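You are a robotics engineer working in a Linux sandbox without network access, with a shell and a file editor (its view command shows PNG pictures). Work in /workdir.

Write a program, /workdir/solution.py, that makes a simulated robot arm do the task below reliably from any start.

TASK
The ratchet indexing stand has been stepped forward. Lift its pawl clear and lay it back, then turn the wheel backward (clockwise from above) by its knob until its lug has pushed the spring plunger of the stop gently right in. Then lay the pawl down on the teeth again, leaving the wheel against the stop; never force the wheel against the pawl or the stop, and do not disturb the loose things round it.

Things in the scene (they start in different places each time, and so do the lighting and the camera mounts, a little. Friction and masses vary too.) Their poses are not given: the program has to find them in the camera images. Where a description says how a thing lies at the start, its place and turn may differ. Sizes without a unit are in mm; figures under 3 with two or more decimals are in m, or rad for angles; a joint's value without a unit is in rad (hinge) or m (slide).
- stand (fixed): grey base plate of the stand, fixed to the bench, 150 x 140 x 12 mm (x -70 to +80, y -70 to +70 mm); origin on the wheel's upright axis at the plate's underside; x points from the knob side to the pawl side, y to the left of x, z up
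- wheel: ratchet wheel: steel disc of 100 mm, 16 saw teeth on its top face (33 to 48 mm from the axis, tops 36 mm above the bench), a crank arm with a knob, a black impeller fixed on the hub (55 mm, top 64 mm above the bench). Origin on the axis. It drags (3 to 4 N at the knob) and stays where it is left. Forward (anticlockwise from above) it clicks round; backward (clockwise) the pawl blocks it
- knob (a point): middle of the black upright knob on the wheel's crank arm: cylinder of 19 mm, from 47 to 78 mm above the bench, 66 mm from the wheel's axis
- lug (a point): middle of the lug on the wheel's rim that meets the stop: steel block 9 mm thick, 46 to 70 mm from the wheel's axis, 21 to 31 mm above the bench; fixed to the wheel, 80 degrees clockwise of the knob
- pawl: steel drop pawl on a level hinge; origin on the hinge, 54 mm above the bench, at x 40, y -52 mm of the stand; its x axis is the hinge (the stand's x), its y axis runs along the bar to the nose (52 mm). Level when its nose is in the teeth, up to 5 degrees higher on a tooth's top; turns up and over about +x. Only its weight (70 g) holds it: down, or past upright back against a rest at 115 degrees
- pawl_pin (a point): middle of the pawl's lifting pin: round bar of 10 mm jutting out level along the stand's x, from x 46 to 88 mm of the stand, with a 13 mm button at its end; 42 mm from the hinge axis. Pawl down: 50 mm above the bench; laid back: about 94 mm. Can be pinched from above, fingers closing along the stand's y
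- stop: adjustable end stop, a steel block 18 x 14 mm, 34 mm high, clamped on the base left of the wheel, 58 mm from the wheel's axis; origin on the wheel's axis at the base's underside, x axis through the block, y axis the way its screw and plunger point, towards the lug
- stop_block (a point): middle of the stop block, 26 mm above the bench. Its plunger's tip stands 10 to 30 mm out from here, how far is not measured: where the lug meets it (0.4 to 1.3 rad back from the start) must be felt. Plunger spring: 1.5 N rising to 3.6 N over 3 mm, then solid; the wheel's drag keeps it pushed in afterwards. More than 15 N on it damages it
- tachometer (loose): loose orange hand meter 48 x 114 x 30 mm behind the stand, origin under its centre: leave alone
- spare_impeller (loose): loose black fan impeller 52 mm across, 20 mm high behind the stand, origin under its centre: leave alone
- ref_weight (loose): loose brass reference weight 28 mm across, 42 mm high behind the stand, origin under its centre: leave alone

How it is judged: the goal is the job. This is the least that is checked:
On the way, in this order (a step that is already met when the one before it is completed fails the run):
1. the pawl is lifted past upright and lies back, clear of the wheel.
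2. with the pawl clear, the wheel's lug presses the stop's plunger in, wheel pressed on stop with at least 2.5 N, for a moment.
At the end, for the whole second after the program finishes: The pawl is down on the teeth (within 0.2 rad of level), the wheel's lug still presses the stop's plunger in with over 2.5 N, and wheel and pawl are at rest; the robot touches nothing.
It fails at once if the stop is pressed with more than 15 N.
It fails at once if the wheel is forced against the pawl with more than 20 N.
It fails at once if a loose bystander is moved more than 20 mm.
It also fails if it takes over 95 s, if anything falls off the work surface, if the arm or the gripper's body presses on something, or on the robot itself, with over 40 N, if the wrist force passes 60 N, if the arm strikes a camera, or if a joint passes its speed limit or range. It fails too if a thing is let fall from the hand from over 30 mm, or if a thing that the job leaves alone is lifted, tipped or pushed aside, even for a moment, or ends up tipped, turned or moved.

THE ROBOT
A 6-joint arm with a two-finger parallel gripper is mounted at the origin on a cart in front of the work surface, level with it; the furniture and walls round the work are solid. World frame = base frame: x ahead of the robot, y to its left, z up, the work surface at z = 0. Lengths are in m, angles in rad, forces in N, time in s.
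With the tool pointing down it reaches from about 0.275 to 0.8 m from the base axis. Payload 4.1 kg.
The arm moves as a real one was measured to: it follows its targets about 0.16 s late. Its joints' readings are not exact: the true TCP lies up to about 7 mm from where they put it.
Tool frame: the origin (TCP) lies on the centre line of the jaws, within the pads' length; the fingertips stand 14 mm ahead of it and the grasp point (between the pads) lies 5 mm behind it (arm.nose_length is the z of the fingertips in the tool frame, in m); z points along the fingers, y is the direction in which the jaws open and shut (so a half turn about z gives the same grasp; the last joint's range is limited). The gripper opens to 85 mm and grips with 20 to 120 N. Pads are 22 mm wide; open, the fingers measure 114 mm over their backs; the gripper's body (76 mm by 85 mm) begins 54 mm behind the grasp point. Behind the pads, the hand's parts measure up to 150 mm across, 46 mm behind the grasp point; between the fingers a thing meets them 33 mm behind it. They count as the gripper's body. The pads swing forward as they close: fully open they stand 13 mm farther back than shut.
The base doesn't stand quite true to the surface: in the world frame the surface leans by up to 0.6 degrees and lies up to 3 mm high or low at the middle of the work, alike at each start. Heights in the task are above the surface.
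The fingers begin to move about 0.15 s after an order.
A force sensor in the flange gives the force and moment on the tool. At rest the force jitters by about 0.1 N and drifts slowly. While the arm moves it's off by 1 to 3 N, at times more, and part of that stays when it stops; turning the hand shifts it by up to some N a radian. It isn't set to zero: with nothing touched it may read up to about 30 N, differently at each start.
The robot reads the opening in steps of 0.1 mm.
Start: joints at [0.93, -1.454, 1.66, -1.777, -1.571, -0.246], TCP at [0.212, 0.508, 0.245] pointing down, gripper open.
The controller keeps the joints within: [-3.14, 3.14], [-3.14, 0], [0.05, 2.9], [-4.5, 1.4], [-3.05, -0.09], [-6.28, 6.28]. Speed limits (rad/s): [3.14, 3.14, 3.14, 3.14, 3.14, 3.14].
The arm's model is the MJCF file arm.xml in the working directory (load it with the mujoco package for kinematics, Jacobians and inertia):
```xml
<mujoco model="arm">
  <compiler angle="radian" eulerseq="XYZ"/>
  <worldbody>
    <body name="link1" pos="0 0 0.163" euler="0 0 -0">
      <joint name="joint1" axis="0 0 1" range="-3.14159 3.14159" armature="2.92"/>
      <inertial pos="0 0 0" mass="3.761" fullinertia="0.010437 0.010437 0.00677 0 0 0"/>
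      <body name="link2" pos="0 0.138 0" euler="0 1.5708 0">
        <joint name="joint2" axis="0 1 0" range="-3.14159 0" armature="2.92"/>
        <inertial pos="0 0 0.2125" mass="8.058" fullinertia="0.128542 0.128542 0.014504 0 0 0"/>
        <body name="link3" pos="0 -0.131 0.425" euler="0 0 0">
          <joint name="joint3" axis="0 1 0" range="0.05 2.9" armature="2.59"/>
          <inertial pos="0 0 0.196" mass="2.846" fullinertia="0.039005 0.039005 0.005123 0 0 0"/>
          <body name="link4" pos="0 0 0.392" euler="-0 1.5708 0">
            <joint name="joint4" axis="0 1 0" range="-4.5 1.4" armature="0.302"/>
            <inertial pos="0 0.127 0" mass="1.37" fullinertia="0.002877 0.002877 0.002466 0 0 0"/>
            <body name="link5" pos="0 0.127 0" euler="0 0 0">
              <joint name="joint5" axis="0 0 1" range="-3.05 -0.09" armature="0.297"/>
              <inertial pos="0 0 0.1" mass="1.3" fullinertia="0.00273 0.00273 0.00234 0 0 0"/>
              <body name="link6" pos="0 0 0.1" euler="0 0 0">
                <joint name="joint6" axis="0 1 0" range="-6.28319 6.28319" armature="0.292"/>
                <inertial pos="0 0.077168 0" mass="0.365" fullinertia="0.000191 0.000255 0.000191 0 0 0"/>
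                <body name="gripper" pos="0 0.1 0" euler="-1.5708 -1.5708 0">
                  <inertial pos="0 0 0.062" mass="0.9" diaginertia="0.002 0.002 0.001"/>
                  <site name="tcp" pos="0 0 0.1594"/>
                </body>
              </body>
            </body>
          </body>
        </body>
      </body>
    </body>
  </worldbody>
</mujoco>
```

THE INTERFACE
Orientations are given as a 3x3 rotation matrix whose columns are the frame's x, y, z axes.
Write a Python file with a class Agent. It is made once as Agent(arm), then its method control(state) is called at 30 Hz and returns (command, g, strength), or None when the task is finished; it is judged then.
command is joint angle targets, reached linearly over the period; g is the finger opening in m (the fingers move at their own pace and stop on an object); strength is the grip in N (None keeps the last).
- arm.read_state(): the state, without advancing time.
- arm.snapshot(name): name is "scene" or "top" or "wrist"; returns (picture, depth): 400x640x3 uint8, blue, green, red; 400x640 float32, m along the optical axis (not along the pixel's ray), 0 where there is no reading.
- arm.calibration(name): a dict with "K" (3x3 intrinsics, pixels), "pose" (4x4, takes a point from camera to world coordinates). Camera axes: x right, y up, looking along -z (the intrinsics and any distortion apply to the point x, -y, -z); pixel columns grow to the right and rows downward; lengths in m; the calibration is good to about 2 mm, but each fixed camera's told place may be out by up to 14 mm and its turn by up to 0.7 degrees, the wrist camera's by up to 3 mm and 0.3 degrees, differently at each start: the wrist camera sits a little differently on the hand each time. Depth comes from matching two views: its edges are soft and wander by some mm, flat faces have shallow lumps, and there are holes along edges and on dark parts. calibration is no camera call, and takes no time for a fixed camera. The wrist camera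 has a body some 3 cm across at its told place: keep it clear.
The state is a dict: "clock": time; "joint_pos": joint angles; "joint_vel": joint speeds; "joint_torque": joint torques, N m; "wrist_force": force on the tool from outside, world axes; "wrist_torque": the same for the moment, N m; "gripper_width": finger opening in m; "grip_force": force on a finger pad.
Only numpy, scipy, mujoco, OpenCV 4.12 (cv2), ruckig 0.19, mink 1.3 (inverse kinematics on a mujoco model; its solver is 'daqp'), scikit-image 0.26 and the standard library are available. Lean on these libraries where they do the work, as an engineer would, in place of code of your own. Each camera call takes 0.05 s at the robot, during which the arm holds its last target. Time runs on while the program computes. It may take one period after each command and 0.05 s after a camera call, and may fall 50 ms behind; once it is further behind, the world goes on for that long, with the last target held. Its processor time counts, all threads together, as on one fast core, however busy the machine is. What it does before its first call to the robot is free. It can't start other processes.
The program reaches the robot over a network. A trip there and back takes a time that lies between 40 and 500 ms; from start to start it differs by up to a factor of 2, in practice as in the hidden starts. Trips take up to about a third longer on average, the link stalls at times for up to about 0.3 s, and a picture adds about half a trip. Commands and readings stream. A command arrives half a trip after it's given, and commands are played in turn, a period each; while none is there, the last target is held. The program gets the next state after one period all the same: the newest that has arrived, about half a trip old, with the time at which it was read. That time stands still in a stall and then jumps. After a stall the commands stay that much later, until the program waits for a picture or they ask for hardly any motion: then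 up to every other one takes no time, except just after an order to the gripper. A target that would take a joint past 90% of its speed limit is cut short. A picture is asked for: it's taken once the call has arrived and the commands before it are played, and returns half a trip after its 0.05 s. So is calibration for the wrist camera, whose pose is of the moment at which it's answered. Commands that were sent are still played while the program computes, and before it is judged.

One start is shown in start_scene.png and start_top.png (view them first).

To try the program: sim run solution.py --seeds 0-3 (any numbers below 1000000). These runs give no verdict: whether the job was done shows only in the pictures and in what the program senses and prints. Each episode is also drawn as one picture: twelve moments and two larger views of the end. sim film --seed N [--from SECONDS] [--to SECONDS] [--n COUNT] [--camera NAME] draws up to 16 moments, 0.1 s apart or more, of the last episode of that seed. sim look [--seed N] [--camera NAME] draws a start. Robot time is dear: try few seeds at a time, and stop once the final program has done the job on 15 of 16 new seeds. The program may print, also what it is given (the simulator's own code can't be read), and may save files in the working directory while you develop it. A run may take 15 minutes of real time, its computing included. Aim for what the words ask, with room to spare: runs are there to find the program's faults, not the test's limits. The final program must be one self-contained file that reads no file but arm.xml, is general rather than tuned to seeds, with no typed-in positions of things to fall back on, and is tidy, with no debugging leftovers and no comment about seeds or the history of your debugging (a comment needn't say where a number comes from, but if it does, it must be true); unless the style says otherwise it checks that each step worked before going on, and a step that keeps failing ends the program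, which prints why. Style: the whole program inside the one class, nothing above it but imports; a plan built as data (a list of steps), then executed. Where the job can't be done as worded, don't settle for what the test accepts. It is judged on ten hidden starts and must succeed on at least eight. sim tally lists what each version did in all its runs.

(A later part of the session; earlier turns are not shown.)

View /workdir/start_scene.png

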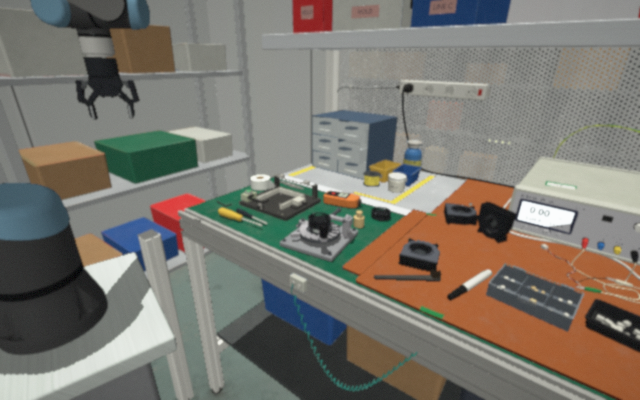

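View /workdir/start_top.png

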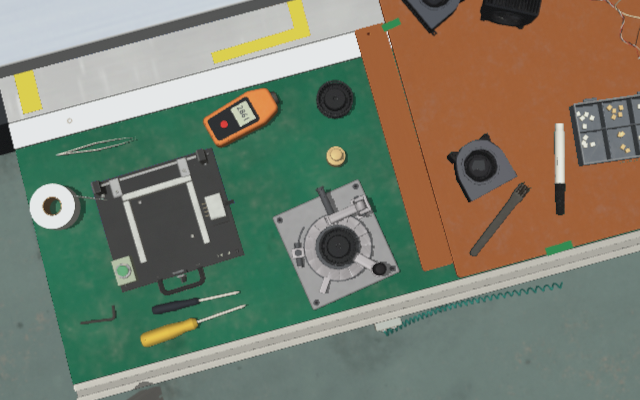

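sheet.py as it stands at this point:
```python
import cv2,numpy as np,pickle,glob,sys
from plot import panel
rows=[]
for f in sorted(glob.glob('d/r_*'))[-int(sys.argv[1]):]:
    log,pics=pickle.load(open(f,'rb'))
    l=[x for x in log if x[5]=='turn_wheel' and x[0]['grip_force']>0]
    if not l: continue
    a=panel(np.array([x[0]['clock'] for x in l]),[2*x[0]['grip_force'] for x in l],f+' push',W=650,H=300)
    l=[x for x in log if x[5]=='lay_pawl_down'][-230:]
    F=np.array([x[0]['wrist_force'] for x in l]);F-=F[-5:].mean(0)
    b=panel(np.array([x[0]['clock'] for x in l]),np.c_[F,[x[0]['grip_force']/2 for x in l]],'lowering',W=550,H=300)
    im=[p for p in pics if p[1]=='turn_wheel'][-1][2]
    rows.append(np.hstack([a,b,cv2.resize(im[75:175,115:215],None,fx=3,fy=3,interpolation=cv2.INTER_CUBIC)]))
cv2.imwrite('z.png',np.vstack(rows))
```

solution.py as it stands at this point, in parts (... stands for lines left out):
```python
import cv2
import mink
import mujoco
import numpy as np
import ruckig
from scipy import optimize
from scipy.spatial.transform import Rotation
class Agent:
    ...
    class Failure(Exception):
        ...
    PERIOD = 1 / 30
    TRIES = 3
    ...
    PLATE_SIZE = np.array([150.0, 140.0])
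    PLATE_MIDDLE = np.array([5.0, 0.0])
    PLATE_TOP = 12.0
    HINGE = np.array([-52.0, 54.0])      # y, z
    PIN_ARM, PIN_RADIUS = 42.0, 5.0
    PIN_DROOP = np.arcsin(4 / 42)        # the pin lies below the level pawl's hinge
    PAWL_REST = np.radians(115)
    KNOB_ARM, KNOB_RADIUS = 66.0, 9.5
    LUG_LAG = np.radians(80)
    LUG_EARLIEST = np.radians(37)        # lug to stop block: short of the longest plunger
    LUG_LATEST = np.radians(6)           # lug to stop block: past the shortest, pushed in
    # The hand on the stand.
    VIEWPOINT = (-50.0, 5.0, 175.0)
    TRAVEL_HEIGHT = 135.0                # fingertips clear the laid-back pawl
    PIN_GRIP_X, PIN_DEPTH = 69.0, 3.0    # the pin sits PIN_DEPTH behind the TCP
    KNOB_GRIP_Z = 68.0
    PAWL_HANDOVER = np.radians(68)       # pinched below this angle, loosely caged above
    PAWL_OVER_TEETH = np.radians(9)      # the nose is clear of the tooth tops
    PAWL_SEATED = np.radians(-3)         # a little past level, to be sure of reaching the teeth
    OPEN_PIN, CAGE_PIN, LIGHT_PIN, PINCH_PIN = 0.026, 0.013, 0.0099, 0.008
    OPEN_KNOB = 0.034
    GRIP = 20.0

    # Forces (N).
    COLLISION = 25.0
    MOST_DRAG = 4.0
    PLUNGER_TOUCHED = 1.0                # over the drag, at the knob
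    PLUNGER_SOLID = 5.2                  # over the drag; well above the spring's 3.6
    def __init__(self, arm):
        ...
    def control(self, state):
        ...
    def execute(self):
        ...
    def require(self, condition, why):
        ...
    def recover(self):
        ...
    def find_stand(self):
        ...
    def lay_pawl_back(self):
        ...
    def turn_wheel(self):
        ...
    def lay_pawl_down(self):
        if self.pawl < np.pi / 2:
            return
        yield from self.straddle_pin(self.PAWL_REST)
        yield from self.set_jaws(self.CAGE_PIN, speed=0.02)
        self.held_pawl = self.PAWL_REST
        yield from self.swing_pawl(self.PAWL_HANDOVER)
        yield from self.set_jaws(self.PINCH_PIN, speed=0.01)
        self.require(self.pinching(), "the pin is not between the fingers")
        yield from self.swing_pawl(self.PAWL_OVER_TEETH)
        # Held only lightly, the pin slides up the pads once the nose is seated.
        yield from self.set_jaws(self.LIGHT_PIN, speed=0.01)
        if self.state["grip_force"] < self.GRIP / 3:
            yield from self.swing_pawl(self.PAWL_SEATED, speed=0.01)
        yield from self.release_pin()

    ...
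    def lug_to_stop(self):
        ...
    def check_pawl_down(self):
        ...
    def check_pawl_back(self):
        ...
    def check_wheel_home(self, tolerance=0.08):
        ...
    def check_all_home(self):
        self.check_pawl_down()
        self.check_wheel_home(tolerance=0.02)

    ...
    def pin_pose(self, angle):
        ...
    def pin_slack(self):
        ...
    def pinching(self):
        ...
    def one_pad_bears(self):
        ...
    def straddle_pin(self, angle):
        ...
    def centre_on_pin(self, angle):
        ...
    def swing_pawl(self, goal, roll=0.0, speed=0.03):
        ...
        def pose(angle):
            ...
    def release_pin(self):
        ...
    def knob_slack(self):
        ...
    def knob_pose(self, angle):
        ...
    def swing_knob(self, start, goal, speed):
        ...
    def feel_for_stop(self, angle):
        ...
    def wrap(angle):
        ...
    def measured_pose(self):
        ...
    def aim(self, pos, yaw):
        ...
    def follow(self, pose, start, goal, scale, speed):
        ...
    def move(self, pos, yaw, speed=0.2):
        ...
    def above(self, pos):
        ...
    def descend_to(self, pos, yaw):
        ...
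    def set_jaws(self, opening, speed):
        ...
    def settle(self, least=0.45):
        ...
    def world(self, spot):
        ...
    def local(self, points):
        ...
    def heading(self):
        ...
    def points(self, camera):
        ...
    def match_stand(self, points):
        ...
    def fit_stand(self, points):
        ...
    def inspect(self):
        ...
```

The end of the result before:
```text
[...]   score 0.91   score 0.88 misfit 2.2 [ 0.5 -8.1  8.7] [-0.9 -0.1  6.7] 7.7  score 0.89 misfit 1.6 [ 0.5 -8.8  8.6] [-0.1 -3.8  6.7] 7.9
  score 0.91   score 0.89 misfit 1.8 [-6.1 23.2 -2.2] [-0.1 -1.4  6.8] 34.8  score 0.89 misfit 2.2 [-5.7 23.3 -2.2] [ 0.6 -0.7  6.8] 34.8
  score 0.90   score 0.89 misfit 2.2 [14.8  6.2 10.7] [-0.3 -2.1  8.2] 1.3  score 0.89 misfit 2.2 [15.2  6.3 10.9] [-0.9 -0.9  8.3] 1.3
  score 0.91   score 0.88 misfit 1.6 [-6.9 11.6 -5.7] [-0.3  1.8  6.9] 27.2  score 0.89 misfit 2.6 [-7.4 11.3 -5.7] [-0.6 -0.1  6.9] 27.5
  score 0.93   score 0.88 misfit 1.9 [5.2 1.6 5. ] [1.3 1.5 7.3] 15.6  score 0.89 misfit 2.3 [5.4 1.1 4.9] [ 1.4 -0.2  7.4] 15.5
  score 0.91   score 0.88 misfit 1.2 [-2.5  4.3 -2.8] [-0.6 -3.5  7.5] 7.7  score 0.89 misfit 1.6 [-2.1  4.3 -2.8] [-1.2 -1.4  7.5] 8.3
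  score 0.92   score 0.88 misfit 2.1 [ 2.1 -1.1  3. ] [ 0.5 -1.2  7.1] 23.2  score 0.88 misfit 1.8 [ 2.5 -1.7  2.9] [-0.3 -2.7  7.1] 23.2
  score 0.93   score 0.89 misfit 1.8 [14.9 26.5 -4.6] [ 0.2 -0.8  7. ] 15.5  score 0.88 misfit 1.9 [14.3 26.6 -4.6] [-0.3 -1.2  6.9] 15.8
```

```bash
cd /workdir; f(){ grep -vE "find the stand: done|pawl back: done|drawn" | sed 's/peaks (.*limit)://'; }; sim run solution.py --seeds 105 | f;  sim run solution.py --seeds 200-207 | f
```

```text
seed 105: ran (64.27 s, 0.4 s of it while the program computed)
   {'wrist_N': 10.64, 'joint_speed': 0.45}
  printed:
    The plunger is right in: pushing with 9.4 N against a drag of 4.2 N
    46.3 s, turn the wheel to the stop: done; pawl at 1.98 rad, lug 0.236 rad from the stop block
    62.8 s, lay the pawl down: done; pawl at 0.06 rad, lug 0.233 rad from the stop block
1 run
seed 200: ran (60.04 s, 0.33 s of it while the program computed)
   {'wrist_N': 11.77, 'joint_speed': 0.45}
  printed:
    The plunger is right in: pushing with 9.3 N against a drag of 4.1 N
    41.9 s, turn the wheel to the stop: done; pawl at 1.97 rad, lug 0.390 rad from the stop block
    58.4 s, lay the pawl down: done; pawl at 0.07 rad, lug 0.392 rad from the stop block
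seed 201: ran (60.25 s, 0.38 s of it while the program computed)
   {'wrist_N': 13.21, 'joint_speed': 0.44}
  printed:
    The plunger is right in: pushing with 9.2 N against a drag of 3.8 N
    42.1 s, turn the wheel to the stop: done; pawl at 1.97 rad, lug 0.386 rad from the stop block
    58.6 s, lay the pawl down: done; pawl at 0.01 rad, lug 0.393 rad from the stop block
seed 202: ran (60.44 s, 0.35 s of it while the program computed)
   {'wrist_N': 10.98, 'joint_speed': 0.45}
  printed:
    The plunger is right in: pushing with 9.3 N against a drag of 3.8 N
    42.3 s, turn the wheel to the stop: done; pawl at 1.99 rad, lug 0.389 rad from the stop block
    58.8 s, lay the pawl down: done; pawl at 0.06 rad, lug 0.380 rad from the stop block
seed 203: ran (64.33 s, 0.38 s of it while the program computed)
   {'wrist_N': 13.46, 'joint_speed': 0.45}
  printed:
    The plunger is right in: pushing with 9.3 N against a drag of 3.8 N
    46.3 s, turn the wheel to the stop: done; pawl at 1.98 rad, lug 0.227 rad from the stop block
    62.8 s, lay the pawl down: done; pawl at 0.08 rad, lug 0.227 rad from the stop block
seed 204: ran (57.79 s, 0.28 s of it while the program computed)
   {'wrist_N': 11.96, 'joint_speed': 0.45}
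  printed:
    The plunger is right in: pushing with 9.2 N against a drag of 3.8 N
    39.8 s, turn the wheel to the stop: done; pawl at 1.97 rad, lug 0.515 rad from the stop block
    56.3 s, lay the pawl down: done; pawl at 0.07 rad, lug 0.516 rad from the stop block
seed 205: ran (61.11 s, 0.37 s of it while the program computed)
   {'wrist_N': 10.2, 'joint_speed': 0.45}
  printed:
    The plunger is right in: pushing with 9.7 N against a drag of 4.5 N
    43.1 s, turn the wheel to the stop: done; pawl at 1.98 rad, lug 0.339 rad from the stop block
    59.6 s, lay the pawl down: done; pawl at 0.08 rad, lug 0.334 rad from the stop block
seed 206: ran (57.91 s, 0.33 s of it while the program computed)
   {'wrist_N': 10.86, 'joint_speed': 0.45}
  printed:
    The plunger is right in: pushing with 10.1 N against a drag of 4.8 N
    39.9 s, turn the wheel to the stop: done; pawl at 1.99 rad, lug 0.505 rad from the stop block
    56.4 s, lay the pawl down: done; pawl at 0.08 rad, lug 0.505 rad from the stop block
seed 207: ran (55.1 s, 0.41 s of it while the program computed)
   {'wrist_N': 11.2, 'joint_speed': 0.45}
  printed:
    The plunger is right in: pushing with 10.0 N against a drag of 4.7 N
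    37.1 s, turn the wheel to the stop: done; pawl at 1.98 rad, lug 0.507 rad from the stop block
    53.6 s, lay the pawl down: done; pawl at 0.02 rad, lug 0.508 rad from the stop block
8 run
```

```bash
cd /workdir; f(){ grep -vE "find the stand: done|pawl back: done|drawn" | sed 's/peaks (.*limit)://'; }; sim run solution.py --seeds 208-215 | f; sim tally; python - <<'E'
import cv2,glob,numpy as np
T=[]
for s in range(200,216):
    im=cv2.imread(glob.glob(f'pics/film_*_{s}.png')[0])
    T.append(cv2.resize(im[675:975,170:470],(450,450),interpolation=cv2.INTER_CUBIC))
cv2.imwrite('z.png',np.vstack([np.hstack(T[i:i+4]) for i in range(0,16,4)]))
E
cp pics/film_*_215.png z2.png
```

View /workdir/z.png

View /workdir/z2.png

```text
seed 208: ran (56.93 s, 0.33 s of it while the program computed)
   {'wrist_N': 11.48, 'joint_speed': 0.44}
  printed:
    The plunger is right in: pushing with 9.7 N against a drag of 4.5 N
    38.9 s, turn the wheel to the stop: done; pawl at 1.99 rad, lug 0.506 rad from the stop block
    55.4 s, lay the pawl down: done; pawl at 0.06 rad, lug 0.502 rad from the stop block
seed 209: ran (56.13 s, 0.33 s of it while the program computed)
   {'wrist_N': 13.41, 'joint_speed': 0.46}
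  printed:
    The plunger is right in: pushing with 9.2 N against a drag of 3.9 N
    38.0 s, turn the wheel to the stop: done; pawl at 1.97 rad, lug 0.548 rad from the stop block
    54.6 s, lay the pawl down: done; pawl at 0.06 rad, lug 0.552 rad from the stop block
seed 210: ran (60.33 s, 0.34 s of it while the program computed)
   {'wrist_N': 12.44, 'joint_speed': 0.44}
  printed:
    The plunger is right in: pushing with 9.3 N against a drag of 3.8 N
    42.2 s, turn the wheel to the stop: done; pawl at 1.97 rad, lug 0.448 rad from the stop block
    58.7 s, lay the pawl down: done; pawl at 0.08 rad, lug 0.437 rad from the stop block
seed 211: ran (62.35 s, 0.33 s of it while the program computed)
   {'wrist_N': 12.78, 'joint_speed': 0.44}
  printed:
    The plunger is right in: pushing with 9.4 N against a drag of 4.2 N
    44.3 s, turn the wheel to the stop: done; pawl at 1.98 rad, lug 0.266 rad from the stop block
    60.8 s, lay the pawl down: done; pawl at 0.01 rad, lug 0.264 rad from the stop block
seed 212: ran (58.88 s, 0.32 s of it while the program computed)
   {'wrist_N': 11.75, 'joint_speed': 0.45}
  printed:
    The plunger is right in: pushing with 9.2 N against a drag of 3.7 N
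    40.8 s, turn the wheel to the stop: done; pawl at 1.98 rad, lug 0.372 rad from the stop block
    57.3 s, lay the pawl down: done; pawl at 0.00 rad, lug 0.394 rad from the stop block
seed 213: ran (63.58 s, 0.37 s of it while the program computed)
   {'wrist_N': 12.61, 'joint_speed': 0.44}
  printed:
    The plunger is right in: pushing with 9.3 N against a drag of 3.8 N
    45.6 s, turn the wheel to the stop: done; pawl at 1.97 rad, lug 0.256 rad from the stop block
    62.1 s, lay the pawl down: done; pawl at 0.07 rad, lug 0.260 rad from the stop block
seed 214: ran (65.29 s, 0.33 s of it while the program computed)
   {'wrist_N': 11.27, 'joint_speed': 0.45}
  printed:
    The plunger is right in: pushing with 9.3 N against a drag of 3.9 N
    47.1 s, turn the wheel to the stop: done; pawl at 1.98 rad, lug 0.235 rad from the stop block
    63.7 s, lay the pawl down: done; pawl at 0.01 rad, lug 0.238 rad from the stop block
seed 215: ran (58.44 s, 0.34 s of it while the program computed)
   {'wrist_N': 13.69, 'joint_speed': 0.45}
  printed:
    The plunger is right in: pushing with 9.3 N against a drag of 3.9 N
    40.3 s, turn the wheel to the stop: done; pawl at 1.97 rad, lug 0.450 rad from the stop block
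    56.9 s, lay the pawl down: done; pawl at 0.01 rad, lug 0.447 rad from the stop block
8 run
version 1, probe0.py: 2 runs, on seeds 0-1; peak wrist force 0 N, highest fall 0 mm, largest shift of a thing to be left alone 0 mm
version 2, probe1.py: 3 runs, on seeds 0-2; peak wrist force 1 N, highest fall 0 mm, largest shift of a thing to be left alone 0 mm
version 3, probe2.py: 1 runs, on seeds 0; peak wrist force 50 N, highest fall 0 mm, largest shift of a thing to be left alone 0 mm
version 4, dev.py: 2 runs, on seeds 0-1; peak wrist force 63 N, highest fall 0 mm, largest shift of a thing to be left alone 0 mm
version 5, dev.py: 4 runs, on seeds 1-4; peak wrist force 13 N, highest fall 0 mm, largest shift of a thing to be left alone 0 mm
version 6, dev.py: 4 runs, on seeds 5-7,105; peak wrist force 13 N, highest fall 0 mm, largest shift of a thing to be left alone 0 mm
version 7, solution.py: 8 runs, on seeds 100-107; peak wrist force 13 N, highest fall 0 mm, largest shift of a thing to be left alone 0 mm
version 8, solution.py as it stands: 17 runs, on seeds 105,200-215; peak wrist force 14 N, highest fall 0 mm, largest shift of a thing to be left alone 0 mm
```

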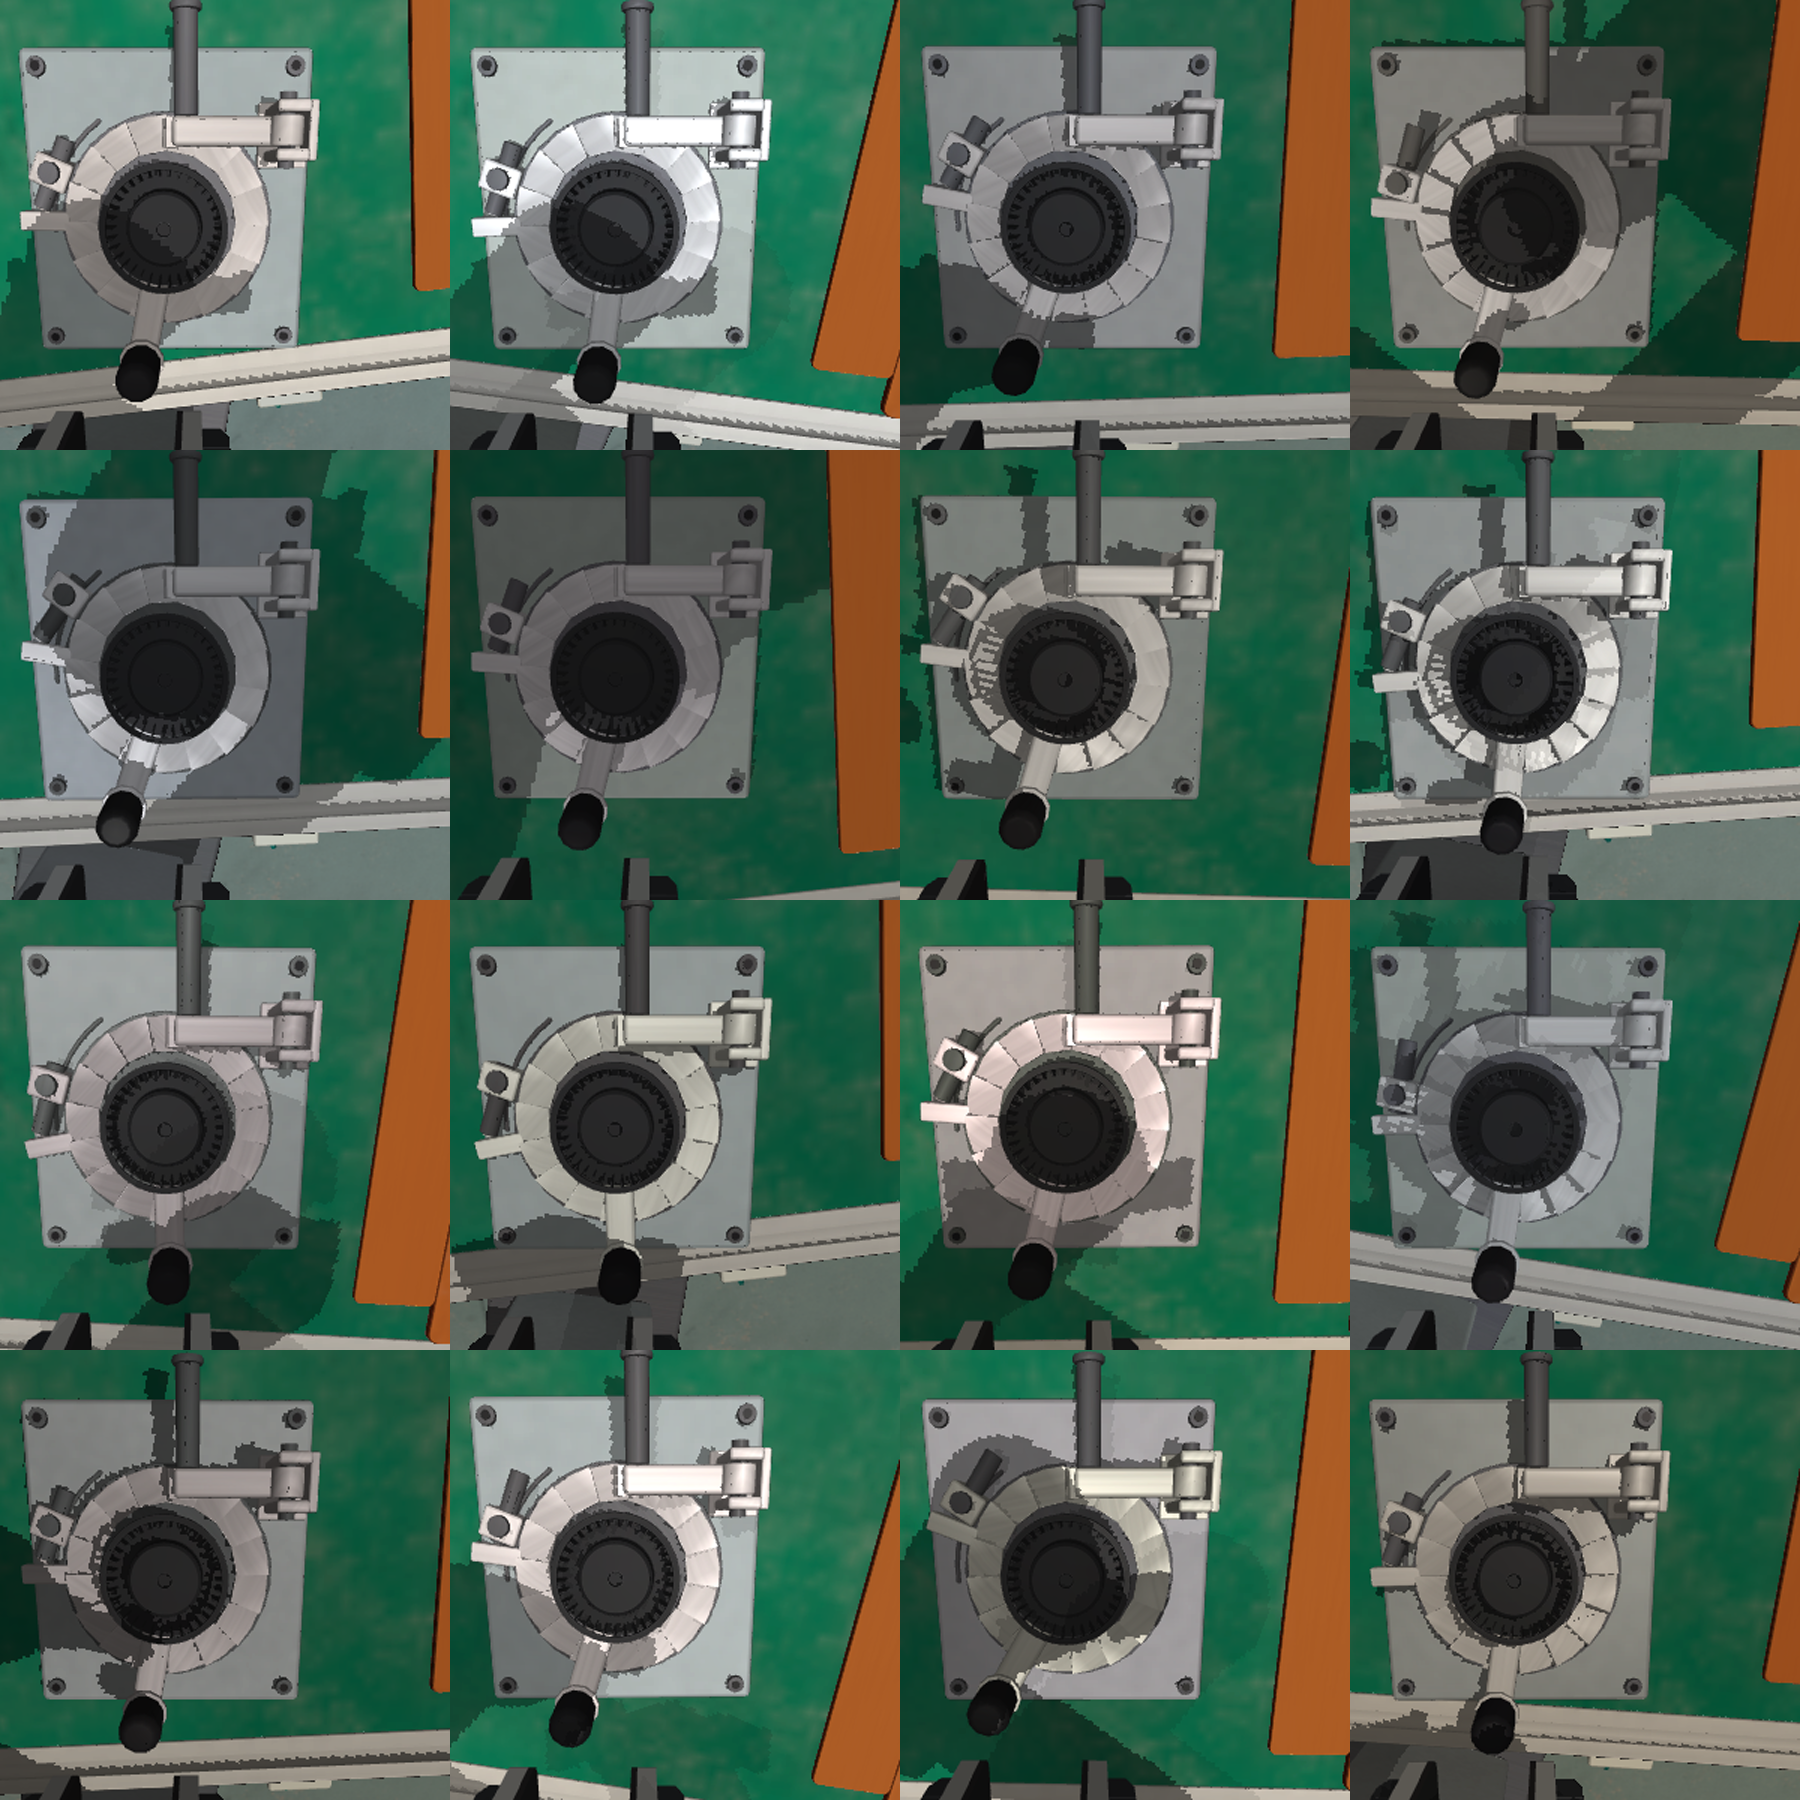

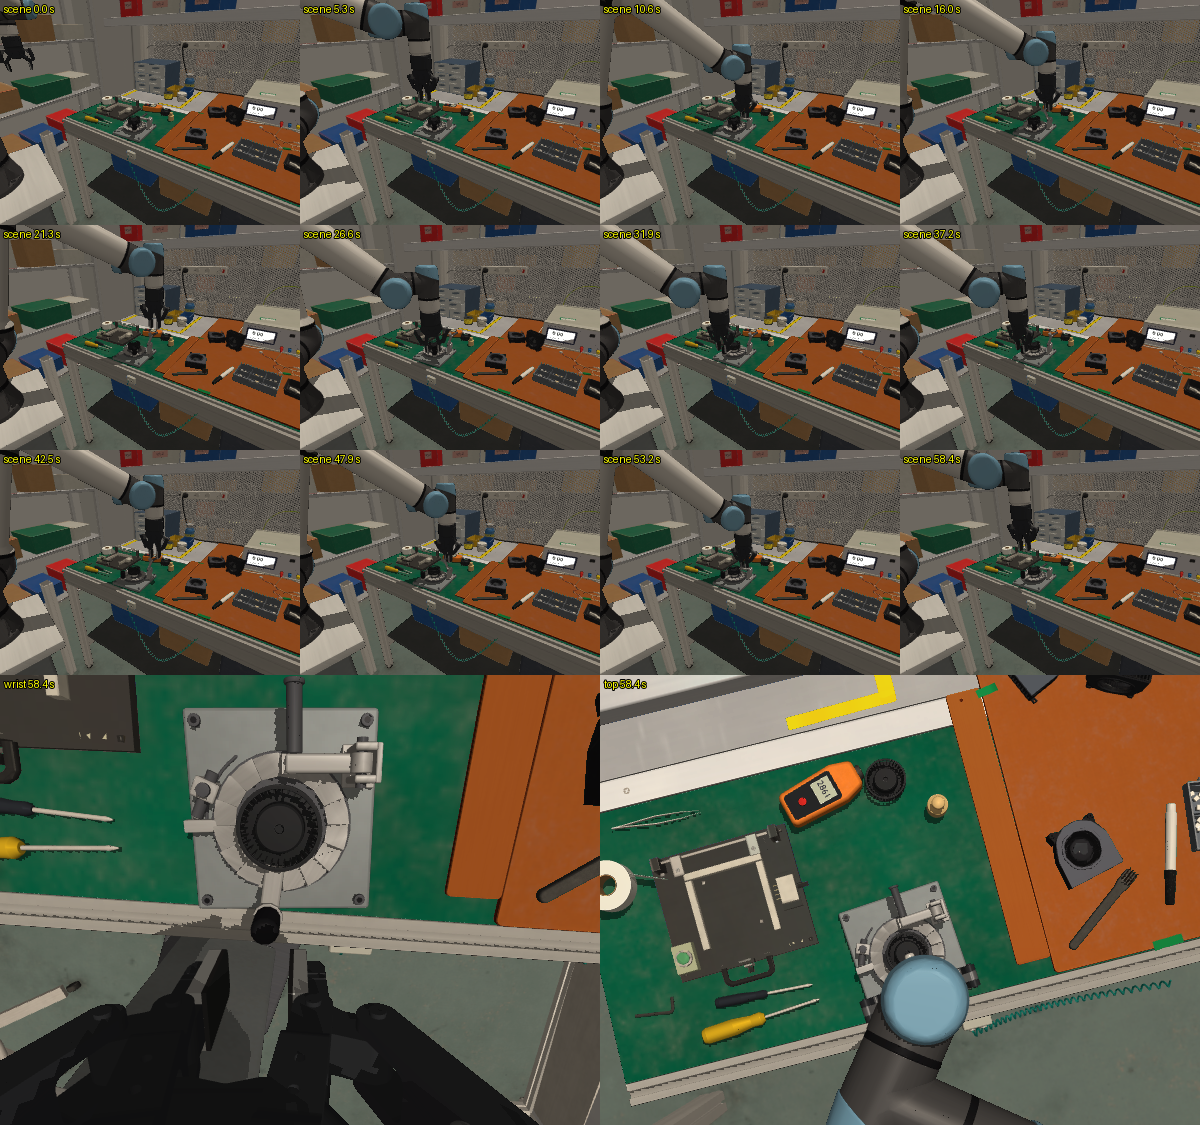

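```bash
cd /workdir; sim film --seed 212 --from 40.8 --to 58.5 --n 2 --camera wrist; f=$(ls -t pics/* | head -1); python -c "
import cv2;i=cv2.imread('$f');print(i.shape);cv2.imwrite('z.png',i)"
```

View /workdir/z.png

```text
picture: /workdir/pics/part_0_212.png
(450, 1200, 3)
```

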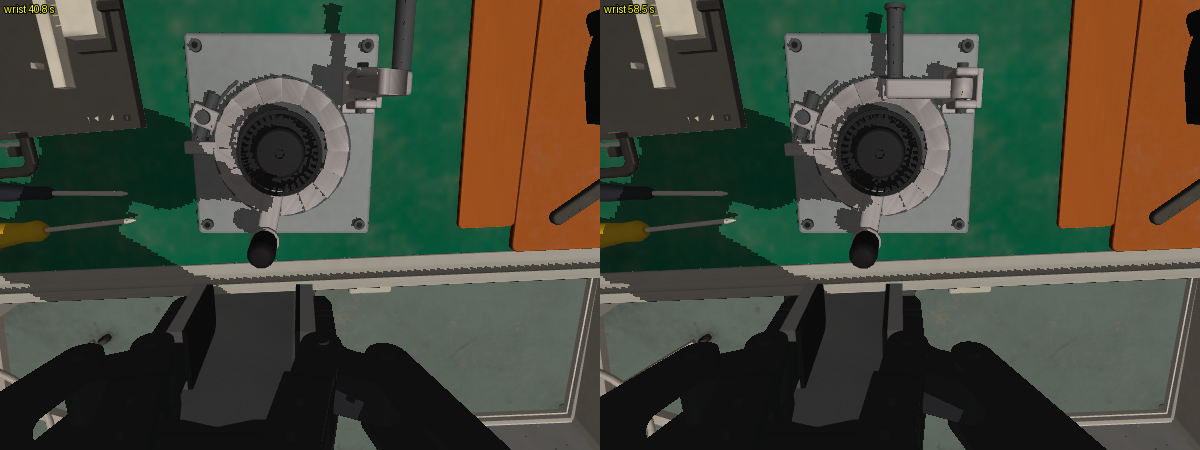

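```bash
cd /workdir; cat > t9.py <<'E'
import numpy as np,pickle
for f,fin in (('1799218364052',4.6),('1799218369790',4.7),('1799218519915',4.1),('1799218520804',1.5),('1799218522805',3.3)):
    log,_=pickle.load(open(f'd/r_{f}.pk','rb'))
    l=[x for x in log if x[5]=='lay_pawl_down']
    op=np.array([x[3] for x in l]);i=np.flatnonzero((op>.0097)&(op<.00991));i=[k for k in i if op[k]==op[k-1]]
    l=l[i[0]+12:i[-1]];Fz=np.array([x[0]['wrist_force'][2] for x in l]);z=np.array([x[4][2] for x in l])
    k=np.argmax(Fz>Fz[-5:].mean()-.6*(Fz[-5:].mean()-Fz[:5].mean()))
    h=9-np.degrees((l[0][1][2]-z[k])/.042);print(f,'hand at contact %.1f, pawl %.1f, lag %.1f'%(h,fin,fin-h))
E
python t9.py
```

```text
1799218364052 hand at contact 0.9, pawl 4.6, lag 3.7
1799218369790 hand at contact 1.2, pawl 4.7, lag 3.5
1799218519915 hand at contact 2.0, pawl 4.1, lag 2.1
1799218520804 hand at contact -0.8, pawl 1.5, lag 2.3
1799218522805 hand at contact 0.0, pawl 3.3, lag 3.3
```

```bash
cd /workdir; python - <<'E'
s=open('solution.py').read()
def rep(a,b):
    global s
    assert s.count(a)==1,a
    s=s.replace(a,b)
rep("    PAWL_SEATED = np.radians(-3)         # a little past level, to be sure of reaching the teeth\n",
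    "    PAWL_LET_GO = np.radians(4)          # the pin trails the hand: the nose is just over the tops\n")
rep("""        # Held only lightly, the pin slides up the pads once the nose is seated.
""","""        # A nose pressed on a tooth's edge would wedge the wheel off the stop, so the grip
        # is eased until the pawl slides the last few mm under its own weight.
""")
rep("""self.PAWL_SEATED, speed=0.01)
""","""self.PAWL_LET_GO, speed=0.01)
        yield from self.set_jaws(self.LOOSE_PIN, speed=0.001)
""")
rep("    OPEN_PIN, CAGE_PIN, LIGHT_PIN, PINCH_PIN = 0.026, 0.013, 0.0099, 0.008\n    OPEN_KNOB = 0.034\n",
    "    OPEN_KNOB, OPEN_PIN, CAGE_PIN = 0.034, 0.026, 0.013\n    LOOSE_PIN, LIGHT_PIN, PINCH_PIN = 0.0115, 0.0099, 0.008\n")
rep("tolerance=0.02","tolerance=0.015")
open('solution.py','w').write(s)
E
cat solution.py dev_tail.py > dev.py; sim run dev.py --seeds 212; python sheet.py 1;  sim film --seed 212 --from 40.8 --to 70 --n 2 --camera wrist
```

View /workdir/z.png

```text
seed 212: ran (60.32 s, 0.39 s of it while the program computed)
  peaks (forces smoothed over 0.04 s; joint_speed as a share of its limit): {'wrist_N': 11.75, 'joint_speed': 0.45}
  printed:
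      pawl 0.6 knob 216.34 stop 66.59 home None shift 0.0
    5.3 s, find the stand: done; pawl at 0.01 rad, lug 1.217 rad from the stop block
      pawl 113.2 knob 216.06 stop 66.55 home None shift 0.0
    20.8 s, lay the pawl back: done; pawl at 1.98 rad, lug 1.213 rad from the stop block
    The plunger is right in: pushing with 9.2 N against a drag of 3.7 N
      pawl 113.2 knob 168.20 stop 66.39 home 167.73 shift 0.0
    40.9 s, turn the wheel to the stop: done; pawl at 1.98 rad, lug 0.381 rad from the stop block
      pawl 4.2 knob 168.15 stop 66.80 home 168.2 shift 0.0
    58.7 s, lay the pawl down: done; pawl at 0.07 rad, lug 0.373 rad from the stop block
      peak push 9.8 drag 3.9 origin [ 0.516 -0.028  0.006] yaw 12
      d/r_1799219920097.pk
seed 212 drawn, picture: /workdir/pics/film_42_212.png
1 run
picture: /workdir/pics/part_1_212.png
```

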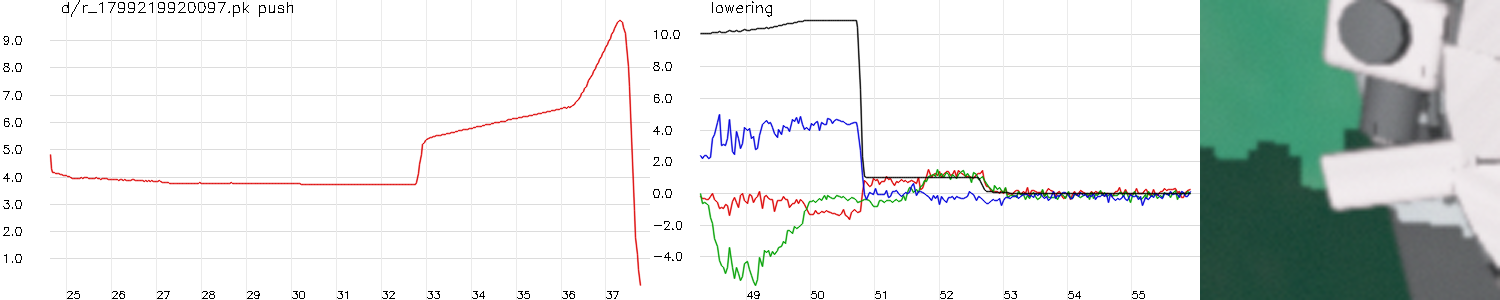

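```bash
cd /workdir; sim run solution.py --seeds 300-307 > o1.txt; sim run solution.py --seeds 308-315 > o2.txt; cat o1.txt o2.txt > o.txt; grep -E "try|Giving|Error" o.txt; cat > t10.py <<'E'
import re,subprocess,cv2,numpy as np
txt=open('o.txt').read();T=[]
for b in re.split(r'(?=seed \d+: )',txt)[1:]:
    s=re.match(r'seed (\d+)',b)[1];t=re.findall(r'([\d.]+) s, [^:]*: done; pawl at ([-\d.]+) rad, lug ([\d.]+)',b)
    if len(t)<4: print(b);continue
    f=subprocess.run(f'sim film --seed {s} --from {t[2][0]} --to {t[3][0]} --n 2 --camera wrist',shell=True,capture_output=True,text=True).stdout.split()[-1]
    im=cv2.imread(f);a,c=im[:,:600],im[:,600:];g=lambda i:cv2.cvtColor(i,6).astype('f4')
    def sh(y0,y1,x0,x1):
        M=np.eye(2,3,dtype='f4');M[:,2]=6
        return cv2.findTransformECC(g(a)[y0:y1,x0:x1],g(c)[y0-6:y1+6,x0-6:x1+6],M,cv2.MOTION_TRANSLATION,(3,100,1e-5),None,3)[1][:,2]-6
    d=cv2.GaussianBlur(g(a),(0,0),5)[235:262,225:300];y,x=np.unravel_index(d.argmin(),d.shape);y+=235;x+=225
    print(s,re.search(r'ran \(([\d.]+)',b)[1],'wrist',re.search(r"N': ([\d.]+)",b)[1],re.search(r'with (.*)',b)[1],'pawl',t[1][1],t[3][1],'lug',t[2][2],t[3][2],'knob shift px',sh(y-22,y+20,x-20,x+20).round(2))
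    T.append(cv2.resize(c[0:280,160:440],(420,420),interpolation=cv2.INTER_CUBIC))
cv2.imwrite('z.png',np.vstack([np.hstack(T[i:i+4]) for i in range(0,16,4)]))
E
python t10.py; sim tally | tail -2
```

View /workdir/z.png

```text
300 59.48 wrist 11.01 9.2 N against a drag of 3.9 N pawl 1.95 0.08 lug 0.481 0.477 knob shift px [-0.05  0.03]
301 62.53 wrist 12.47 9.3 N against a drag of 3.8 N pawl 1.96 0.08 lug 0.342 0.351 knob shift px [-0.02  0.04]
302 64.59 wrist 11.3 9.2 N against a drag of 3.8 N pawl 1.97 0.06 lug 0.299 0.294 knob shift px [-0.    0.01]
303 62.42 wrist 10.4 9.6 N against a drag of 4.3 N pawl 1.98 0.04 lug 0.374 0.362 knob shift px [-0.01  0.04]
304 61.71 wrist 12.12 9.7 N against a drag of 4.4 N pawl 1.97 0.04 lug 0.346 0.341 knob shift px [-0.01  0.09]
305 65.53 wrist 12.31 9.3 N against a drag of 3.8 N pawl 1.98 0.07 lug 0.238 0.233 knob shift px [-0.05  0.15]
306 56.45 wrist 13.2 9.3 N against a drag of 3.9 N pawl 1.96 0.06 lug 0.540 0.537 knob shift px [0.06 0.04]
307 60.45 wrist 10.81 10.0 N against a drag of 4.8 N pawl 1.97 0.02 lug 0.437 0.433 knob shift px [0.1 0.1]
308 60.74 wrist 11.69 10.3 N against a drag of 5.0 N pawl 1.98 0.09 lug 0.416 0.413 knob shift px [0.05 0.07]
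309 59.21 wrist 12.28 9.9 N against a drag of 4.2 N pawl 1.98 0.01 lug 0.496 0.484 knob shift px [0.15 0.08]
310 60.53 wrist 11.58 9.4 N against a drag of 4.1 N pawl 1.99 0.06 lug 0.455 0.459 knob shift px [-0.04  0.04]
311 60.12 wrist 13.98 9.3 N against a drag of 3.9 N pawl 1.98 0.08 lug 0.468 0.477 knob shift px [0.07 0.16]
312 61.08 wrist 11.02 9.5 N against a drag of 4.2 N pawl 1.99 0.07 lug 0.447 0.463 knob shift px [-0.04 -0.02]
313 64.9 wrist 10.3 9.8 N against a drag of 4.6 N pawl 1.97 0.04 lug 0.263 0.260 knob shift px [-0.04  0.15]
314 59.12 wrist 10.55 9.3 N against a drag of 4.0 N pawl 1.97 0.08 lug 0.482 0.480 knob shift px [-0.12 -0.24]
315 65.19 wrist 12.64 9.3 N against a drag of 3.8 N pawl 1.98 0.08 lug 0.244 0.241 knob shift px [-0.02  0.08]
version 9, dev.py: 1 runs, on seeds 212; peak wrist force 12 N, highest fall 0 mm, largest shift of a thing to be left alone 0 mm
version 10, solution.py as it stands: 16 runs, on seeds 300-315; peak wrist force 14 N, highest fall 0 mm, largest shift of a thing to be left alone 0 mm
```

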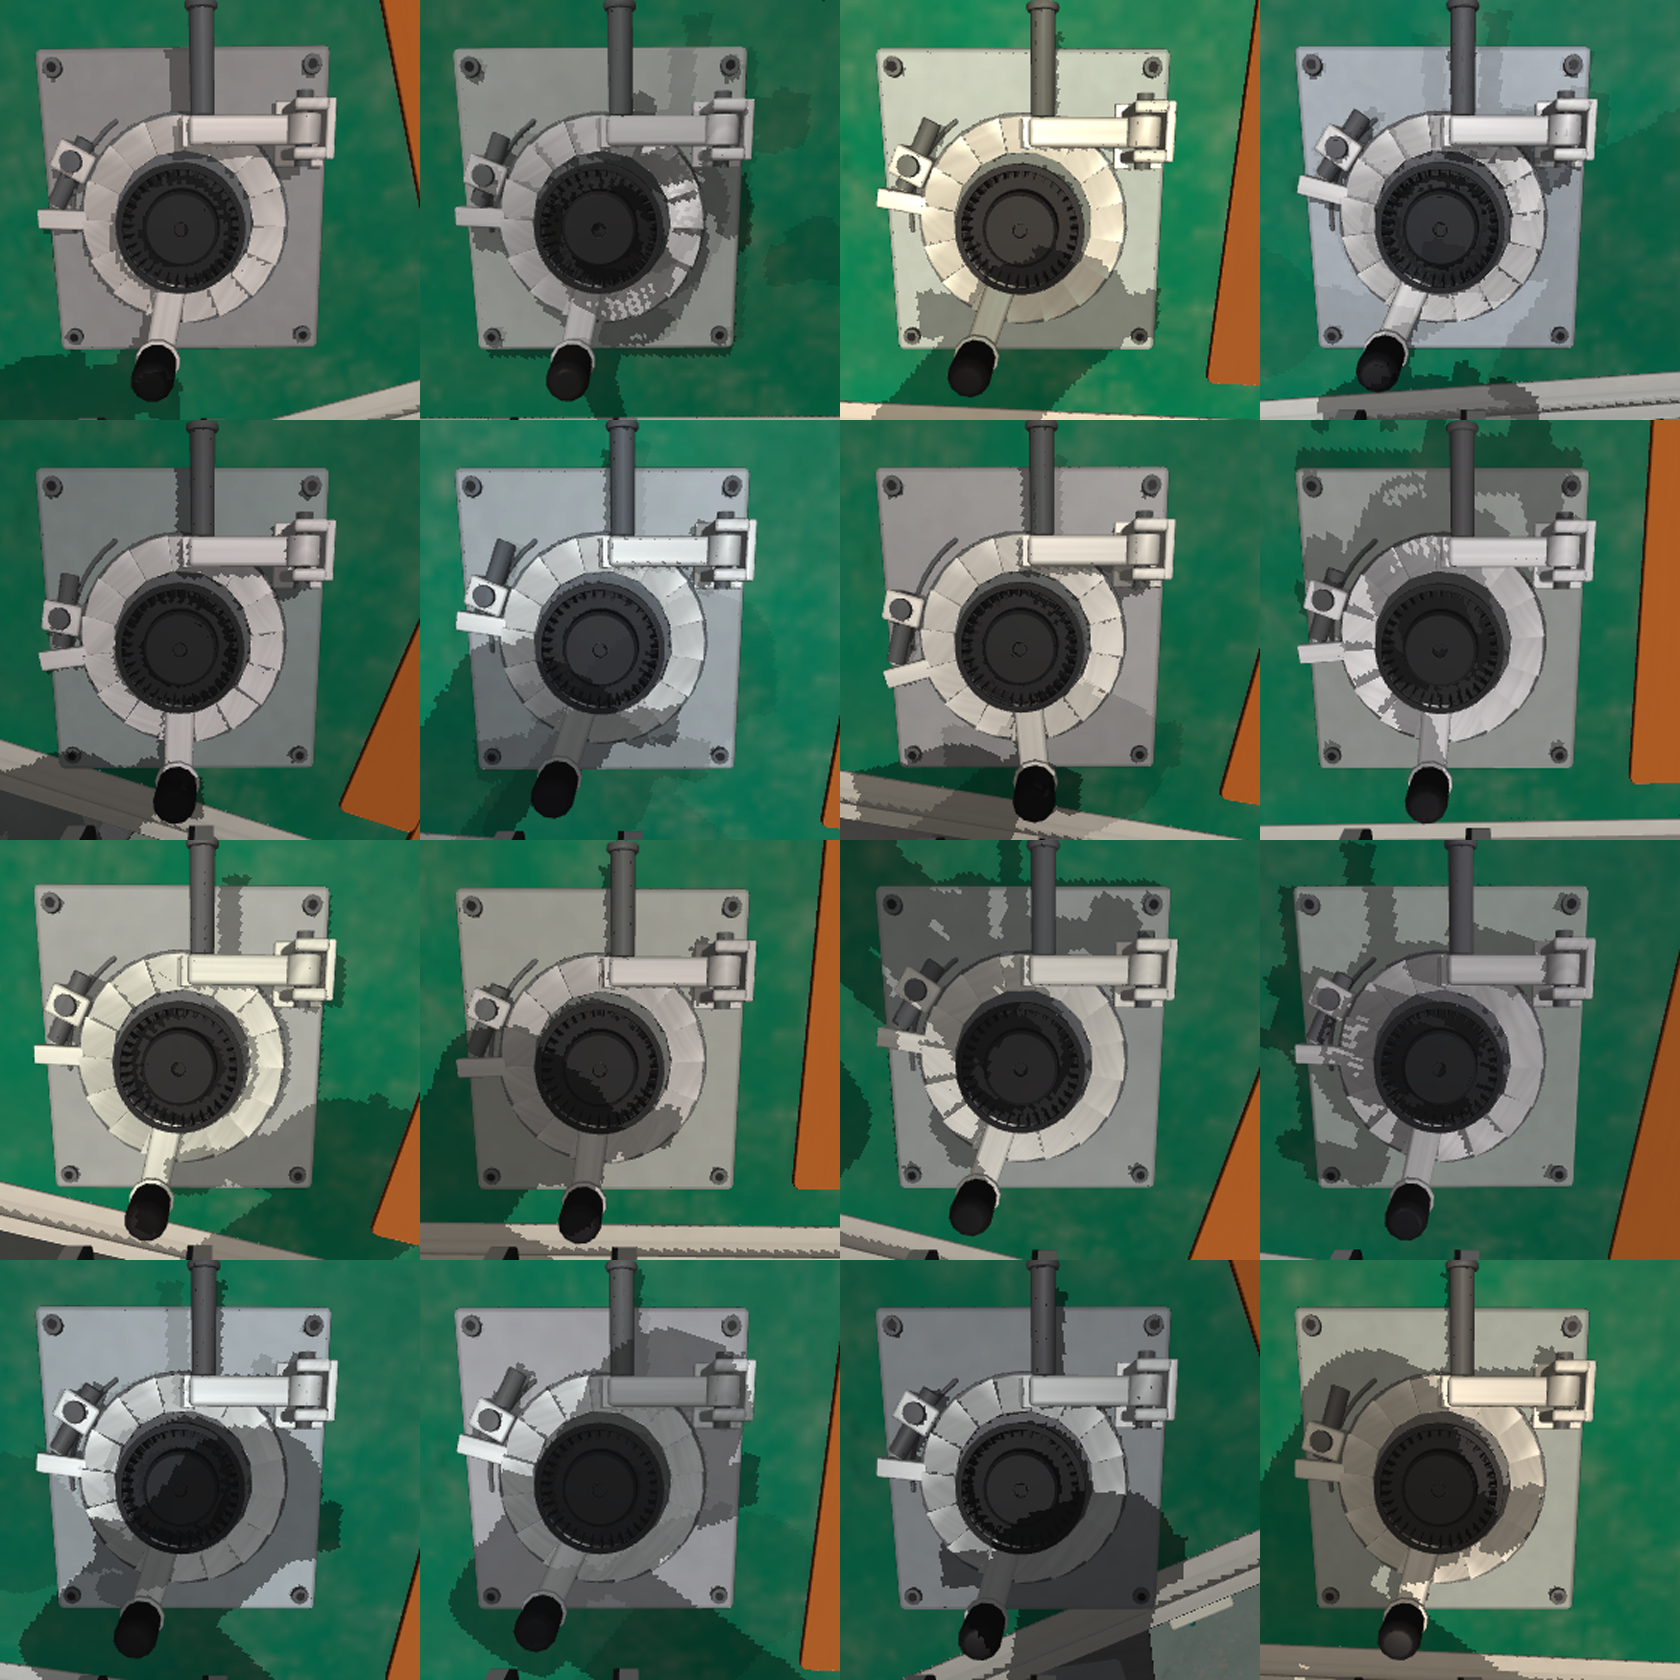

